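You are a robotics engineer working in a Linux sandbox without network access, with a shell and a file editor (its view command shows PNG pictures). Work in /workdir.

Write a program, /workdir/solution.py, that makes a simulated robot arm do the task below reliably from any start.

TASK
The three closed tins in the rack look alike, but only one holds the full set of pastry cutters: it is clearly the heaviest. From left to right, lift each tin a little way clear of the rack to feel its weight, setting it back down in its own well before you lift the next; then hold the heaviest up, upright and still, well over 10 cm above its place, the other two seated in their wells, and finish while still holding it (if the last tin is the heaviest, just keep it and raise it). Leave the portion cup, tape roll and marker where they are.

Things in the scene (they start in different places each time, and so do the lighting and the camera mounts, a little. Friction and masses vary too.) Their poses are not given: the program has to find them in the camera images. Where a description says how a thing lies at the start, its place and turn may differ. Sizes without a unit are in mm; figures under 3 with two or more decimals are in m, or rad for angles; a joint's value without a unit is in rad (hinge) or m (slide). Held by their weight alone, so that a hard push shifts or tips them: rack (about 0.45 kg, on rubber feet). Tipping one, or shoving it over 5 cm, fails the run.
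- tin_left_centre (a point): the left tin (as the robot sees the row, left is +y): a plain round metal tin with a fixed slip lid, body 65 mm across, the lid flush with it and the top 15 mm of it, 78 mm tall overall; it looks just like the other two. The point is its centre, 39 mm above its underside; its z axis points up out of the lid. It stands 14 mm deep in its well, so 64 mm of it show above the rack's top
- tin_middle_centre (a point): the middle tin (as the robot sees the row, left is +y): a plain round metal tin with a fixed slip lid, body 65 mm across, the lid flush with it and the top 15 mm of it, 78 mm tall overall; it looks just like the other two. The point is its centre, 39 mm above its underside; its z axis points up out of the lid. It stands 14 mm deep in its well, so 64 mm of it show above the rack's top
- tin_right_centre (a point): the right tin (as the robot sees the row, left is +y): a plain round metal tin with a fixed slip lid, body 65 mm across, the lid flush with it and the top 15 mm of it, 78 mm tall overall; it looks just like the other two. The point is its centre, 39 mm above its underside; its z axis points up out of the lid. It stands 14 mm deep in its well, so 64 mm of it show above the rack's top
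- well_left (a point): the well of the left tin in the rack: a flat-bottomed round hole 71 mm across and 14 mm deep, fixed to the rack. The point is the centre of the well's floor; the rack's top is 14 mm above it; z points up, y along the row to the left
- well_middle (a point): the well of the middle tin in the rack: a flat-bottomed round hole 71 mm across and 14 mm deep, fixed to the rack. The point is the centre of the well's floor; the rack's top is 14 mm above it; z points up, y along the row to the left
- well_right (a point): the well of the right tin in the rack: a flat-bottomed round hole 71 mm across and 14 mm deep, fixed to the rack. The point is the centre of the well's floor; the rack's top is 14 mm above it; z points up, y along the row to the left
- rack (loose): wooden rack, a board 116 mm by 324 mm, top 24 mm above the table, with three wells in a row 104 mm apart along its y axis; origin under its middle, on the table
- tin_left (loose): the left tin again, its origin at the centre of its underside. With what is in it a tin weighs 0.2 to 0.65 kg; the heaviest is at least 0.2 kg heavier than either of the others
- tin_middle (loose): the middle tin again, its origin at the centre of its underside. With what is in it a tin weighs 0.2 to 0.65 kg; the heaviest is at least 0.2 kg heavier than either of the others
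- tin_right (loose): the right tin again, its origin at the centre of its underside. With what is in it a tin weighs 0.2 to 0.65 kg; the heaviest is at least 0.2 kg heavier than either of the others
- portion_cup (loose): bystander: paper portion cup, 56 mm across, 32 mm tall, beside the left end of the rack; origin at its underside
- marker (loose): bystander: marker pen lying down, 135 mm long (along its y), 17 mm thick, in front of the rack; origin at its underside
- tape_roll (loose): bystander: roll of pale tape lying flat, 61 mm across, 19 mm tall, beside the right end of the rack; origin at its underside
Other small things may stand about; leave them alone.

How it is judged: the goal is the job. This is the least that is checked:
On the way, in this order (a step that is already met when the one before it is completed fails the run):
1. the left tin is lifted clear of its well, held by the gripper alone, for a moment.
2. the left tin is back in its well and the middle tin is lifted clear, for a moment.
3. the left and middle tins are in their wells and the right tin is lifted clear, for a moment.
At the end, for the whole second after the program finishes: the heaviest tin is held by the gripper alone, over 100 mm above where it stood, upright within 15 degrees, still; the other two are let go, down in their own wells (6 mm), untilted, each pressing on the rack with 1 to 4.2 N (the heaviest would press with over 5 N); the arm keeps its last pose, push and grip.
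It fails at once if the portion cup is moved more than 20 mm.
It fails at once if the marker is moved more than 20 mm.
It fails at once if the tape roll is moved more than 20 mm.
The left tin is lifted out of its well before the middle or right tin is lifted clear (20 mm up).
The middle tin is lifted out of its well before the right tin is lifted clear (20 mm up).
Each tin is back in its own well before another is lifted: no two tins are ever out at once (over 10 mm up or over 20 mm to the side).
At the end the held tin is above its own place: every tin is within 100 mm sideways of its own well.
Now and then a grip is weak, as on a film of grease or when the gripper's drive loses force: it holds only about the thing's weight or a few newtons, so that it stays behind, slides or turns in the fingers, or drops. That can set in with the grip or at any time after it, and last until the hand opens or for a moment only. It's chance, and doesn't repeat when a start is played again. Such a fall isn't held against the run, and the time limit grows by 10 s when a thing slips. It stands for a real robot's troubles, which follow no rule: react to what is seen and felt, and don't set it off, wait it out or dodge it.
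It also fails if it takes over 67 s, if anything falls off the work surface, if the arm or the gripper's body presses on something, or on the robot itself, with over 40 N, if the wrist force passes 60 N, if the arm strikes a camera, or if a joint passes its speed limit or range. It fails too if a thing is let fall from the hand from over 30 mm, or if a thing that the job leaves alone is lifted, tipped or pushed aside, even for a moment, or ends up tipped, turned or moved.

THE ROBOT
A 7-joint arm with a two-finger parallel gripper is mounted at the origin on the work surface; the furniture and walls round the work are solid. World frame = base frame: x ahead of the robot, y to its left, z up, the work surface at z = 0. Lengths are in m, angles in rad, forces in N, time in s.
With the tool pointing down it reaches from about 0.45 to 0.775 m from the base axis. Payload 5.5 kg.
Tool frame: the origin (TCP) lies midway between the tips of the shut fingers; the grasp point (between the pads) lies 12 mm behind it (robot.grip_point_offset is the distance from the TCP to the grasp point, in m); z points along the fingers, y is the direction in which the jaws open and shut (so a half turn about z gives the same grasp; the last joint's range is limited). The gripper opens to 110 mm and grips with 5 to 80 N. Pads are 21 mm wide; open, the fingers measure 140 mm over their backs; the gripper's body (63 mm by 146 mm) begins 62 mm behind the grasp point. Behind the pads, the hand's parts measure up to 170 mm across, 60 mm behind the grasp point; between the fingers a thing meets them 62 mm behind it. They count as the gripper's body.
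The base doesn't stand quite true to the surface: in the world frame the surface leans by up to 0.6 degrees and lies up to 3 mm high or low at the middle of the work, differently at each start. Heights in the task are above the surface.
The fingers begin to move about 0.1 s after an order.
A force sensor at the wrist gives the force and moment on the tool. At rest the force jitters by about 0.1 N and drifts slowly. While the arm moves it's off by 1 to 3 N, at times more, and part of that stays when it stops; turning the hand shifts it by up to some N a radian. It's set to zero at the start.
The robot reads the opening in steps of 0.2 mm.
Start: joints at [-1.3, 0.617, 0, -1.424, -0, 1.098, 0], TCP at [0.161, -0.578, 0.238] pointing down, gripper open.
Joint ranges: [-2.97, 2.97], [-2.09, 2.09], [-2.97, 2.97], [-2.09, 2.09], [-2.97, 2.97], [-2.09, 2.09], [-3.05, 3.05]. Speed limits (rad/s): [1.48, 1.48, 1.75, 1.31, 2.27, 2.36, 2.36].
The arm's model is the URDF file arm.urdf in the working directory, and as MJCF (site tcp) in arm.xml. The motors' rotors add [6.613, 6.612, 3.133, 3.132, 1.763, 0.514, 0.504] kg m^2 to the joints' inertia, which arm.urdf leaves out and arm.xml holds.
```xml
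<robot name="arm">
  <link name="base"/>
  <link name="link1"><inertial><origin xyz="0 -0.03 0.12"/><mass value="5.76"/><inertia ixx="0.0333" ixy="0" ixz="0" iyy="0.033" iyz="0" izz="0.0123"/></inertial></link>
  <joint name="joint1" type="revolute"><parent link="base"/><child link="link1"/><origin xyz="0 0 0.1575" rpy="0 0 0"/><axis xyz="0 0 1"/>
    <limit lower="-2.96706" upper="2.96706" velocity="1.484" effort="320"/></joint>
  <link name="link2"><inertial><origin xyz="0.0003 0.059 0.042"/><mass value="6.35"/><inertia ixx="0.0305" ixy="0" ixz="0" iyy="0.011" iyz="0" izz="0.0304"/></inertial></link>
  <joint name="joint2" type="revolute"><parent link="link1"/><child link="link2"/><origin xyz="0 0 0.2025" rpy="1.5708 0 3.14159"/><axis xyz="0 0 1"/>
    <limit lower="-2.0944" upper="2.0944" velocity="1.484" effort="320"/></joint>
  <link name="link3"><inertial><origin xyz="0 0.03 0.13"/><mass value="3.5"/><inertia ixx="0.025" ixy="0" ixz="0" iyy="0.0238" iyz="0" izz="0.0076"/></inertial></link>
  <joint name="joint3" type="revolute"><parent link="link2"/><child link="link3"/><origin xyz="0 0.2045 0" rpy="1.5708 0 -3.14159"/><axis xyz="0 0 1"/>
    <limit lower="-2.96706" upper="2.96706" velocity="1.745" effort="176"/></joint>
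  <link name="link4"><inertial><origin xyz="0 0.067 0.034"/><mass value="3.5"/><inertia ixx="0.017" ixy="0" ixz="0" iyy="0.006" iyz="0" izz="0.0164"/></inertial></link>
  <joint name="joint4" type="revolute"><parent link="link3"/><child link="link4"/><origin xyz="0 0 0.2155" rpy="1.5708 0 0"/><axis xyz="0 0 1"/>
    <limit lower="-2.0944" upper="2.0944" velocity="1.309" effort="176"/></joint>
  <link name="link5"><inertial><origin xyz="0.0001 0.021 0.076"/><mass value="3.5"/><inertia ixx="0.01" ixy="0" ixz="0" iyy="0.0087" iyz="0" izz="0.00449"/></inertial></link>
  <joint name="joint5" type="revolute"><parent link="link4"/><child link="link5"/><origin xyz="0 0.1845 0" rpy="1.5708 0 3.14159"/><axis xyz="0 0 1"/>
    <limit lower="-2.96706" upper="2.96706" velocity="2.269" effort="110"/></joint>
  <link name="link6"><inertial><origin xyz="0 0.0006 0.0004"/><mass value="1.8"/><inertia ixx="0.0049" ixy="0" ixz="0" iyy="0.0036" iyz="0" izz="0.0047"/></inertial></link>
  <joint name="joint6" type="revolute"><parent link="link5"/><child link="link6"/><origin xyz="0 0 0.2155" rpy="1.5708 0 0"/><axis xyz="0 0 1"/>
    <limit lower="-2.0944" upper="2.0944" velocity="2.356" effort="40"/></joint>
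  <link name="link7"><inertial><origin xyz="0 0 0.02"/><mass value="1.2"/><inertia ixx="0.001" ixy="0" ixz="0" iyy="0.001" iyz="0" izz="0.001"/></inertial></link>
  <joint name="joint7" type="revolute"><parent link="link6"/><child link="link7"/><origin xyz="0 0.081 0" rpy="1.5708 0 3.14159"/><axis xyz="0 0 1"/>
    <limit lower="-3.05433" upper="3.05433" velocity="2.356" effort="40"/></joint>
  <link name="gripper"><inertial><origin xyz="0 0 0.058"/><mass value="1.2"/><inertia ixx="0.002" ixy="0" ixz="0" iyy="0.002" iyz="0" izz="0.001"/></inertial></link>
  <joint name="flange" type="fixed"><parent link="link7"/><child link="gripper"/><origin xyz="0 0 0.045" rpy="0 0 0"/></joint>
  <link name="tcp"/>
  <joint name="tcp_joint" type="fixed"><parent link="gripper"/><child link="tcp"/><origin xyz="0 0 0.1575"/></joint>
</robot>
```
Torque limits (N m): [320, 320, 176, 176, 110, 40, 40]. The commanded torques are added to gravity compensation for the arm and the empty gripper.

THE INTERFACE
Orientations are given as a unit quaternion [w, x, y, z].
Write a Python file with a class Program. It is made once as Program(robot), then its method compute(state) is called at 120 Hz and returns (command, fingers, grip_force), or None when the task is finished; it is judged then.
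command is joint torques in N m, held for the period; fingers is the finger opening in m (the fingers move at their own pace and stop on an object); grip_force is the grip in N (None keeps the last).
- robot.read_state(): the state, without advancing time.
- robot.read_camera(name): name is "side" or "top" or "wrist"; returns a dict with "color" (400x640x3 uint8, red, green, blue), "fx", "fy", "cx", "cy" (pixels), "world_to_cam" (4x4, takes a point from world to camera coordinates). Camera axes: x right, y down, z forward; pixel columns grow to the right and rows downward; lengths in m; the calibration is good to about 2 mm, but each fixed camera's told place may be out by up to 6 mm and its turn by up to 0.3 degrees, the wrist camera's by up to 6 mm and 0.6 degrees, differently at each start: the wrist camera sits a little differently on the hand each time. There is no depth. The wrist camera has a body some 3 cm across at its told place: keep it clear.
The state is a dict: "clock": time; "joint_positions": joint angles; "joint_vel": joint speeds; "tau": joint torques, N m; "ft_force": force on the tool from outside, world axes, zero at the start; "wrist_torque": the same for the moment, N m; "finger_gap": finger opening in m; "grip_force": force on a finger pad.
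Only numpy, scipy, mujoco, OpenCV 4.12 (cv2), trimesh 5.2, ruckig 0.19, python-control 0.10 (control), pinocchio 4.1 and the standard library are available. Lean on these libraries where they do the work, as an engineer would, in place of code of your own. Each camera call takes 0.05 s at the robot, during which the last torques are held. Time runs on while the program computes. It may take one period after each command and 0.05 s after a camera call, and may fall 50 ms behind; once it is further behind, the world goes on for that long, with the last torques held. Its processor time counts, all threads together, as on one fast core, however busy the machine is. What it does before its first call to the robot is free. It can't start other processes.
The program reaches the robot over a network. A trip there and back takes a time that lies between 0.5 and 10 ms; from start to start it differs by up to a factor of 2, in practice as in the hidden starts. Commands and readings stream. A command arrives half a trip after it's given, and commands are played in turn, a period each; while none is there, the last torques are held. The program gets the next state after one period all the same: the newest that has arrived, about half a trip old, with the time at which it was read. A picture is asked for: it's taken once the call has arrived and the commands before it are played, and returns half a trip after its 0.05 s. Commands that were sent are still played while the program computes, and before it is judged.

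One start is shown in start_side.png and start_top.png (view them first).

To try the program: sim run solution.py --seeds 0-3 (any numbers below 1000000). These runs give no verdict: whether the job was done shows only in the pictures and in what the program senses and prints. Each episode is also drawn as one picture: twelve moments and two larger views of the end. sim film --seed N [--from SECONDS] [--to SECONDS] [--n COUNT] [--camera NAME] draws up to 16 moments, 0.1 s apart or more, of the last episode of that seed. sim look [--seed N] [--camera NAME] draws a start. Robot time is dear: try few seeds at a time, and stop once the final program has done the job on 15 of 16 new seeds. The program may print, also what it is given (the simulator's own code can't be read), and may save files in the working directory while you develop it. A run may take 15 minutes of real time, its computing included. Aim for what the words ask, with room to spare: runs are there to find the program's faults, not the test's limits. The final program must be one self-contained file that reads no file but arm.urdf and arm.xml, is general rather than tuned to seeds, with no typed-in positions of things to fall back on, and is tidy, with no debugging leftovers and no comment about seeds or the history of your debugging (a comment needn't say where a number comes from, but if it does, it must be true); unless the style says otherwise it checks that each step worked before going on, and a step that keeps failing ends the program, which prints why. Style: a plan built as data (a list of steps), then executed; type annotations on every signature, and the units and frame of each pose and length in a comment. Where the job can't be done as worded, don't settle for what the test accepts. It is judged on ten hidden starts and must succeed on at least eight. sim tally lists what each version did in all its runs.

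View /workdir/start_side.png

View /workdir/start_top.png

```bash
cd /workdir; ls -la; cat arm.xml; sim --help; nproc
```

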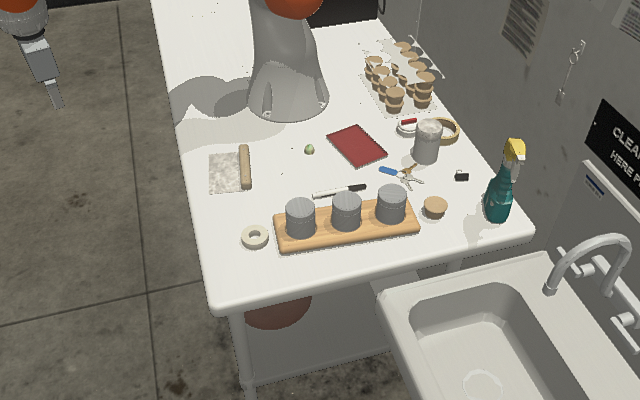

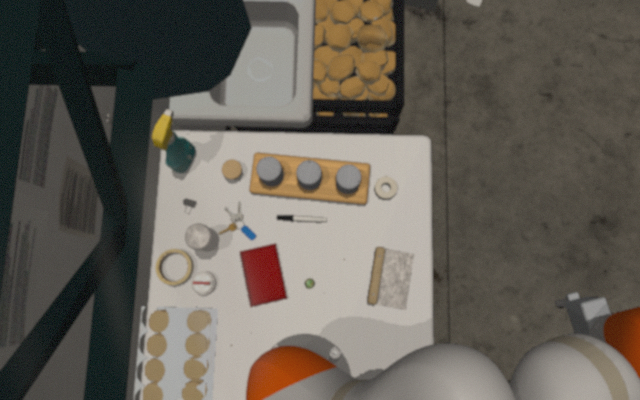

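```text
total 776
drwxr-xr-x  3 agent agent   4096 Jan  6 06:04 .
drwxr-xr-x 23 root  root    4096 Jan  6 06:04 ..
-rw-r--r--  1 agent agent   3287 Jan  1  1970 arm.urdf
-rw-r--r--  1 agent agent   2241 Jan  1  1970 arm.xml
drwxr-xr-x  2 agent agent   4096 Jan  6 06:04 pics
-rw-r--r--  1 agent agent 364719 Jan  1  1970 start_side.png
-rw-r--r--  1 agent agent 402910 Jan  1  1970 start_top.png
<mujoco model="arm">
  <compiler angle="radian" eulerseq="XYZ"/>
  <worldbody>
    <body name="link1" pos="0 0 0.1575" euler="0 0 0">
      <joint name="joint1" axis="0 0 1" range="-2.96706 2.96706" armature="6.61"/>
      <inertial pos="0 -0.03 0.12" mass="5.76" fullinertia="0.0333 0.033 0.0123 0 0 0"/>
      <body name="link2" pos="0 0 0.2025" euler="1.5708 0 3.14159">
        <joint name="joint2" axis="0 0 1" range="-2.0944 2.0944" armature="6.61"/>
        <inertial pos="0.0003 0.059 0.042" mass="6.35" fullinertia="0.0305 0.011 0.0304 0 0 0"/>
        <body name="link3" pos="0 0.2045 0" euler="1.5708 0 -3.14159">
          <joint name="joint3" axis="0 0 1" range="-2.96706 2.96706" armature="3.13"/>
          <inertial pos="0 0.03 0.13" mass="3.5" fullinertia="0.025 0.0238 0.0076 0 0 0"/>
          <body name="link4" pos="0 0 0.2155" euler="1.5708 0 0">
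            <joint name="joint4" axis="0 0 1" range="-2.0944 2.0944" armature="3.13"/>
            <inertial pos="0 0.067 0.034" mass="3.5" fullinertia="0.017 0.006 0.0164 0 0 0"/>
            <body name="link5" pos="0 0.1845 0" euler="1.5708 0 3.14159">
              <joint name="joint5" axis="0 0 1" range="-2.96706 2.96706" armature="1.76"/>
              <inertial pos="0.0001 0.021 0.076" mass="3.5" fullinertia="0.01 0.0087 0.00449 0 0 0"/>
              <body name="link6" pos="0 0 0.2155" euler="1.5708 0 0">
                <joint name="joint6" axis="0 0 1" range="-2.0944 2.0944" armature="0.514"/>
                <inertial pos="0 0.0006 0.0004" mass="1.8" fullinertia="0.0049 0.0036 0.0047 0 0 0"/>
                <body name="link7" pos="0 0.081 0" euler="1.5708 0 3.14159">
                  <joint name="joint7" axis="0 0 1" range="-3.05433 3.05433" armature="0.504"/>
                  <inertial pos="0 0 0.02" mass="1.2" fullinertia="0.001 0.001 0.001 0 0 0"/>
                  <body name="gripper" pos="0 0 0.045" euler="0 0 0">
                    <inertial pos="0 0 0.058" mass="1.2" diaginertia="0.002 0.002 0.001"/>
                    <site name="tcp" pos="0 0 0.1575"/>
                  </body>
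                </body>
              </body>
            </body>
          </body>
        </body>
      </body>
    </body>
  </worldbody>
</mujoco>usage: sim [-h] {run,look,film,tally} ...

positional arguments:
  {run,look,film,tally}

options:
  -h, --help            show this help message and exit
4
```

```bash
cd /workdir; sim run -h; sim look -h; sim film -h; for s in 1 2 3 4 5 6; do sim look --seed $s; done; ls pics
```

```text
usage: sim run [-h] [--seeds SEEDS] [--film] program

positional arguments:
  program

options:
  -h, --help     show this help message and exit
  --seeds SEEDS
  --film
usage: sim look [-h] [--seed SEED] [--camera CAMERA]

options:
  -h, --help       show this help message and exit
  --seed SEED
  --camera CAMERA
usage: sim film [-h] [--seed SEED] [--from START] [--to STOP] [--n N]
                [--camera CAMERA]

options:
  -h, --help       show this help message and exit
  --seed SEED
  --from START
  --to STOP
  --n N
  --camera CAMERA
picture: /workdir/pics/look_1.png
picture: /workdir/pics/look_2.png
picture: /workdir/pics/look_3.png
picture: /workdir/pics/look_4.png
picture: /workdir/pics/look_5.png
picture: /workdir/pics/look_6.png
look_1.png
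look_2.png
look_3.png
look_4.png
look_5.png
look_6.png
```

```bash
cd /workdir; python -c "
import cv2,numpy as np
ims=[cv2.imread(f'pics/look_{s}.png') for s in range(1,7)]
print([i.shape for i in ims])
cv2.imwrite('pics/m.png',np.vstack([np.hstack(ims[i:i+2]) for i in (0,2,4)]))"
```

View /workdir/pics/m.png

```text
[(400, 640, 3), (400, 640, 3), (400, 640, 3), (400, 640, 3), (400, 640, 3), (400, 640, 3)]
```

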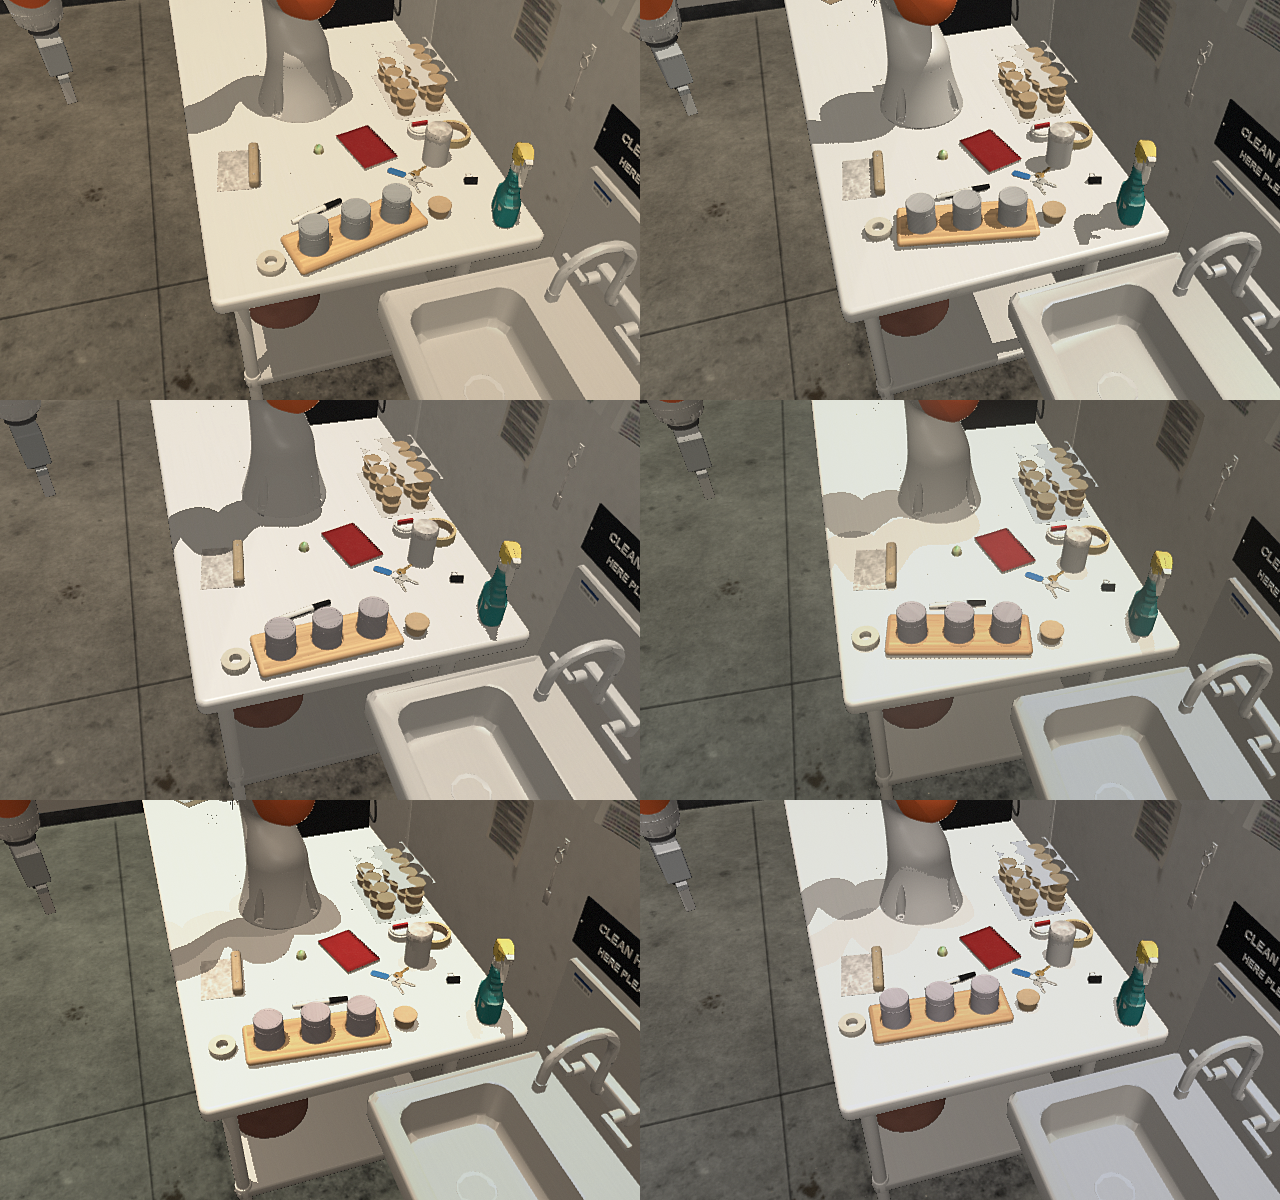

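```bash
cd /workdir; mkdir -p dev; cat > dev/probe0.py <<'E'
import numpy as np, pickle, time
class Program:
    def __init__(s, robot):
        s.r=robot
        print([a for a in dir(robot) if not a.startswith('_')], robot.grip_point_offset)
    def compute(s, st):
        np.set_printoptions(precision=4,suppress=True)
        print(st)
        d={n:s.r.read_camera(n) for n in('side','top','wrist')}
        d['st']=st
        for n in('side','top','wrist'):
            c=d[n];print(n,c.keys(),c['fx'],c['fy'],c['cx'],c['cy']);print(np.linalg.inv(c['world_to_cam']))
        pickle.dump(d,open('dev/p0.pkl','wb'))
        return None
E
sim run dev/probe0.py --seeds 0; sim look --seed 0 --camera wrist; ls dev pics
```

```text
seed 0: ran (1.46 s)
  peaks (forces smoothed over 0.04 s; joint_speed as a share of its limit): {'wrist_N': 0.46, 'joint_speed': 0.01}
  printed:
    ['IKError', 'grip_point_offset', 'read_camera', 'read_state'] 0.0125
    {'clock': 0.0, 'joint_positions': array([-1.3   ,  0.6179,  0.    , -1.4248,  0.    ,  1.0983,  0.    ]), 'joint_vel': array([-0.0008, -0.0003, -0.0007, -0.    ,  0.0004,  0.0013,  0.0001]), 'tau': array([ -0.0908, -60.0376,  -0.5104,  24.7975,  -0.6435,  -0.0184,
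             0.0251]), 'ft_force': array([0., 0., 0.]), 'wrist_torque': array([-0.0025, -0.0016, -0.0037]), 'grip_force': 0.0, 'finger_gap': 0.110528}
    side dict_keys(['color', 'fx', 'fy', 'cx', 'cy', 'world_to_cam']) 585.8149048527732 585.8149048527732 319.63309847535425 198.3317554709501
    [[ 0.262   0.6647 -0.6997  1.3868]
     [ 0.965  -0.1853  0.1854 -0.2933]
     [-0.0064 -0.7238 -0.69    0.9705]
     [ 0.      0.      0.      1.    ]]
    top dict_keys(['color', 'fx', 'fy', 'cx', 'cy', 'world_to_cam']) 499.2024446158897 499.2024446158897 327.1962123294525 197.06895815076297
    [[ 0.0025 -0.9812  0.1928  0.2417]
     [-0.9993  0.0047  0.0373 -0.0711]
     [-0.0375 -0.1927 -0.9805  1.3532]
     [ 0.      0.      0.      1.    ]]
    wrist dict_keys(['color', 'fx', 'fy', 'cx', 'cy', 'world_to_cam']) 421.2839577038356 421.2839577038356 317.71837454903294 196.8369890185846
    [[-0.9638 -0.2574 -0.0691  0.1635]
     [-0.2666  0.9316  0.2472 -0.6443]
     [ 0.0007  0.2566 -0.9665  0.3752]
     [ 0.      0.      0.      1.    ]]
1 run
picture: /workdir/pics/look_7.png
dev:
p0.pkl
probe0.py

pics:
look_1.png
look_2.png
look_3.png
look_4.png
look_5.png
look_6.png
look_7.png
m.png
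```

View /workdir/pics/look_7.png

```bash
cd /workdir; python -c "
import mujoco,pickle,numpy as np
np.set_printoptions(precision=4,suppress=True)
m=mujoco.MjModel.from_xml_path('arm.xml');d=mujoco.MjData(m)
p=pickle.load(open('dev/p0.pkl','rb'))
d.qpos[:]=p['st']['joint_positions'];mujoco.mj_forward(m,d)
T=np.eye(4);T[:3,:3]=d.site_xmat[0].reshape(3,3);T[:3,3]=d.site_xpos[0];print(T,d.qfrc_bias)
print(np.linalg.inv(T)@np.linalg.inv(p['wrist']['world_to_cam']))
c=p['top'];C=np.linalg.inv(c['world_to_cam'])
for u,v,z in[(270,170,.088),(309,174,.088),(348,178,.088),(180,155,0),(163,128,.2),(198,236,.1)]:
  r=C[:3,:3]@[(u-c['cx'])/c['fx'],(v-c['cy'])/c['fy'],1];print(C[:3,3]+r*(z-C[2,3])/r[2])
"
```

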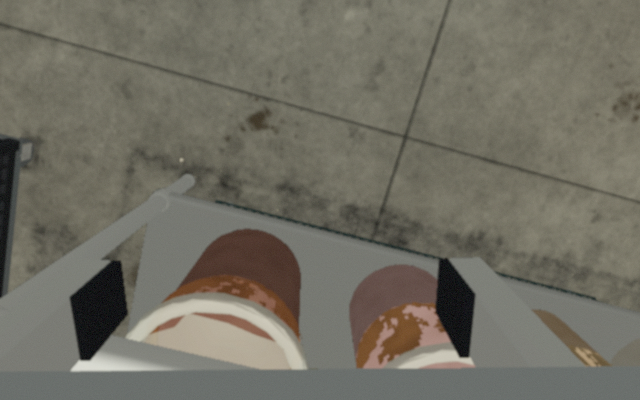

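```text
[[-0.2675  0.9636  0.0002  0.1605]
 [ 0.9636  0.2675 -0.0006 -0.5779]
 [-0.0006  0.     -1.      0.237 ]
 [ 0.      0.      0.      1.    ]] [  0.     -60.1983  -0.4926  24.6992  -0.6358  -0.0022  -0.    ]
[[ 0.001   0.9663  0.2573 -0.0649]
 [-1.      0.0011 -0.0005 -0.0148]
 [-0.0008 -0.2573  0.9663 -0.1382]
 [ 0.      0.      0.      1.    ]]
[0.5635 0.1274 0.088 ]
[0.552  0.0247 0.088 ]
[ 0.5407 -0.077   0.088 ]
[0.6316 0.3996 0.    ]
[0.643  0.3764 0.2   ]
[0.3886 0.3055 0.1   ]
```

```bash
cd /workdir; for s in 1 2 3 4 5 6 7 8; do sim look --seed $s --camera top; done >/dev/null; python -c "
import cv2,numpy as np
ims=[cv2.imread(f'pics/look_{s}.png')[60:330,100:500] for s in range(8,16)]
cv2.imwrite('pics/m.png',np.vstack([np.hstack(ims[i:i+4]) for i in (0,4)]))"
```

View /workdir/pics/m.png

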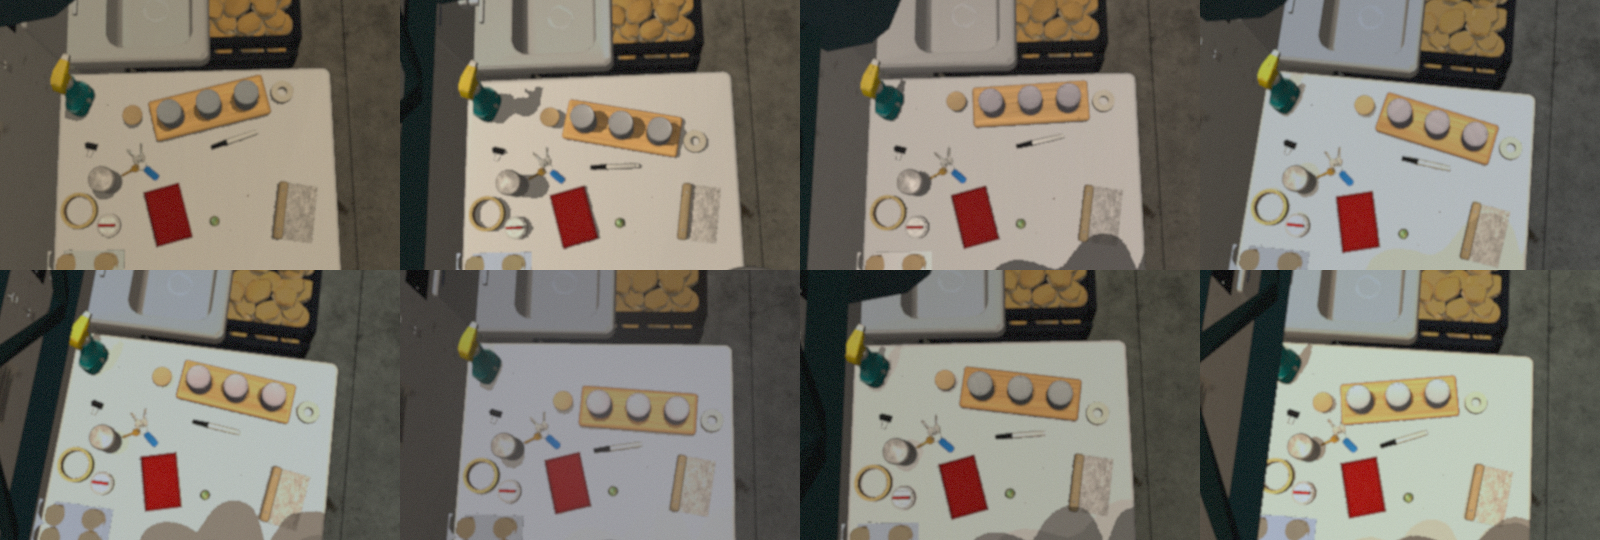

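```bash
cd /workdir; cat > dev/probe1.py <<'E'
import numpy as np, pickle, time, mujoco, cv2, os
from scipy.spatial.transform import Rotation as Rot
DT=1/120
def down(yaw):
    return Rot.from_euler('z',yaw).as_matrix()@np.diag([-1.,1,-1])
def project(c,P):
    Q=P@c['world_to_cam'][:3,:3].T+c['world_to_cam'][:3,3]
    return np.stack([c['fx']*Q[...,0]/Q[...,2]+c['cx'],c['fy']*Q[...,1]/Q[...,2]+c['cy']],-1)
def find_rack(cams):
    px=.004;xs=np.arange(.25,.95,px);ys=np.arange(-.55,.55,px)
    X,Y=np.meshgrid(xs,ys,indexing='ij')
    top=0;lid=0
    for c in cams:
        im=np.log(cv2.GaussianBlur(c['color'],(3,3),0).astype(np.float32)+8);w=im[...,0]-im[...,2]
        o=[]
        for z in(.024,.088):
            uv=project(c,np.stack([X,Y,np.full_like(X,z)],-1)).astype(np.float32)
            o.append(cv2.remap(w,uv[...,0],uv[...,1],cv2.INTER_LINEAR,borderMode=cv2.BORDER_REPLICATE))
        m=np.percentile(o[0],30)
        top=top+np.clip((o[0]-m-.2)/.3,0,1);lid=lid+np.clip((o[1]-m-.2)/.3,0,1)
    u,v=np.meshgrid(np.arange(-36,37)*px,np.arange(-50,51)*px,indexing='ij')
    best=(-9,)
    for yaw in np.radians(np.arange(-36,37,3)):
        a=np.cos(yaw)*u+np.sin(yaw)*v;b=-np.sin(yaw)*u+np.cos(yaw)*v
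        disc=np.min([np.hypot(a,b-k*.104) for k in(-1,0,1)],0)
        board=(abs(a)<.058)&(abs(b)<.162);ring=(abs(a)<.074)&(abs(b)<.178)&~board;wood=board&(disc>.036);l=disc<.03
        s=cv2.matchTemplate(top.astype(np.float32),(wood/wood.sum()-.5*ring/ring.sum()).astype(np.float32),cv2.TM_CCORR)-.5*cv2.matchTemplate(lid.astype(np.float32),(l/l.sum()).astype(np.float32),cv2.TM_CCORR)
        i,j=np.unravel_index(s.argmax(),s.shape)
        if s[i,j]>best[0]:best=(s[i,j],xs[i+36],ys[j+50],yaw)
    return best
class Program:
    def __init__(s, robot):
        s.m=mujoco.MjModel.from_xml_path('arm.xml');s.d=mujoco.MjData(s.m);s.k=mujoco.MjData(s.m)
        s.r=robot;s.g=s.run();s.q=None;s.log=[];s.pics=[];s.I=np.zeros(7);s.gap=.11;s.f=40
    def fk(s,q):
        s.k.qpos[:]=q;mujoco.mj_kinematics(s.m,s.k);mujoco.mj_comPos(s.m,s.k)
        J=np.zeros((6,7));mujoco.mj_jacSite(s.m,s.k,J[:3],J[3:],0)
        return s.k.site_xpos[0].copy(),s.k.site_xmat[0].reshape(3,3).copy(),J
    def ik(s,p,R,q,n=2):
        q=q.copy();free=[0,1,3,4,5,6]
        for _ in range(n):
            p0,R0,J=s.fk(q);e=np.r_[p-p0,Rot.from_matrix(R@R0.T).as_rotvec()]
            q[free]+=np.clip(np.linalg.solve(J[:,free],e),-.3,.3)
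        return q
    def jmove(s,q1,T):
        q0=s.q.copy();t0=s.st['clock']
        for i in range(1,int(T/DT)+1):
            u=i/int(T/DT);s.q=q0+(q1-q0)*(10*u**3-15*u**4+6*u**5);yield
    def move(s,p,yaw,T):
        p0,R0,_=s.fk(s.q);y0=np.arctan2(-R0[0,1],R0[1,1])
        for i in range(1,int(T/DT)+1):
            u=i/int(T/DT);u=(10*u**3-15*u**4+6*u**5);s.q=s.ik(p0+(p-p0)*u,down(y0+(yaw-y0)*u),s.q);yield
    def wait(s,T):
        for i in range(int(T/DT)):yield
    def pic(s,tag,n='wrist'):
        c=s.r.read_camera(n);c['tag']=tag;c['st']=s.st;s.pics.append(c);return c
    def run(s):
        cams=[s.pic('start',n) for n in('top','side')];s.pic('start')
        t=time.process_time();sc,x,y,yaw=find_rack(cams);print(sc,x,y,yaw,time.process_time()-t)
        yield
        row=np.array([-np.sin(yaw),np.cos(yaw),0]);c=np.array([x,y,0]);Z=np.array([0,0,1.])
        Y=yaw-np.pi/2
        yield from s.jmove(s.ik(c+.24*Z,down(Y),s.q,30),2.4)
        yield from s.wait(.4);s.pic('over')
        for k in(-1,0,1):
            yield from s.move(c+k*.104*row+.13*Z,Y,1.1)
            yield from s.wait(.4);s.pic('hover%d'%k)
        p=c+.104*row
        yield from s.move(p+.048*Z,Y,1.1)
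        yield from s.wait(.5);s.pic('low')
        yield from s.move(p+.13*Z,Y,1.1)
        yield from s.move(c+.22*Z,Y+np.pi/2,1.6)
        yield from s.wait(.4);s.pic('over90')
        yield from s.move(c+.22*Z,Y+np.pi,1.6)
        yield from s.wait(.4);s.pic('over180')
    def compute(s, st):
        s.st=st
        if s.q is None:s.q=st['joint_positions'].copy();s.qd=np.zeros(7)
        q0=s.q.copy()
        try:next(s.g)
        except StopIteration:
            n=len([f for f in os.listdir('dev') if f.startswith('p1_')])
            pickle.dump((s.log,s.pics),open(f'dev/p1_{n}.pkl','wb'));return None
        qd=(s.q-q0)/DT;qdd=(qd-s.qd)/DT;s.qd=qd
        d=s.d;d.qpos[:]=st['joint_positions'];d.qvel[:]=0;mujoco.mj_forward(s.m,d);g=d.qfrc_bias.copy()
        e=q0-st['joint_positions'];s.I+=e*DT
        d.qvel[:]=qd;mujoco.mj_forward(s.m,d);o=np.zeros(7)
        mujoco.mj_mulM(s.m,d,o,qdd+450*e+34*(qd-st['joint_vel'])+1500*s.I)
        tau=o+d.qfrc_bias-g
        s.log.append(dict(st,qr=q0,cmd=tau,g=g))
        return tau,s.gap,s.f
E
sim run dev/probe1.py --seeds 1-2; ls dev pics
```

```text
seed 1: ran (15.83 s)
  peaks (forces smoothed over 0.04 s; joint_speed as a share of its limit): {'wrist_N': 1.91, 'joint_speed': 0.87}
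  printed:
    1.0708047 0.5580000000000003 0.010000000000000453 0.20943951023931956 0.14798806700000006
seed 2: ran (15.9 s, 0.06 s of it while the program computed)
  peaks (forces smoothed over 0.04 s; joint_speed as a share of its limit): {'wrist_N': 1.82, 'joint_speed': 0.87}
  printed:
    1.255888 0.5180000000000002 -0.017999999999999572 -0.20943951023931956 0.10934815899999994
seed 1 drawn, picture: /workdir/pics/film_3_1.png
seed 2 drawn, picture: /workdir/pics/film_3_2.png
2 run
dev:
p0.pkl
p1_0.pkl
p1_1.pkl
probe0.py
probe1.py

pics:
film_3_1.png
film_3_2.png
look_1.png
look_10.png
look_11.png
look_12.png
look_13.png
look_14.png
look_15.png
look_2.png
look_3.png
look_4.png
look_5.png
look_6.png
look_7.png
look_8.png
look_9.png
m.png
```

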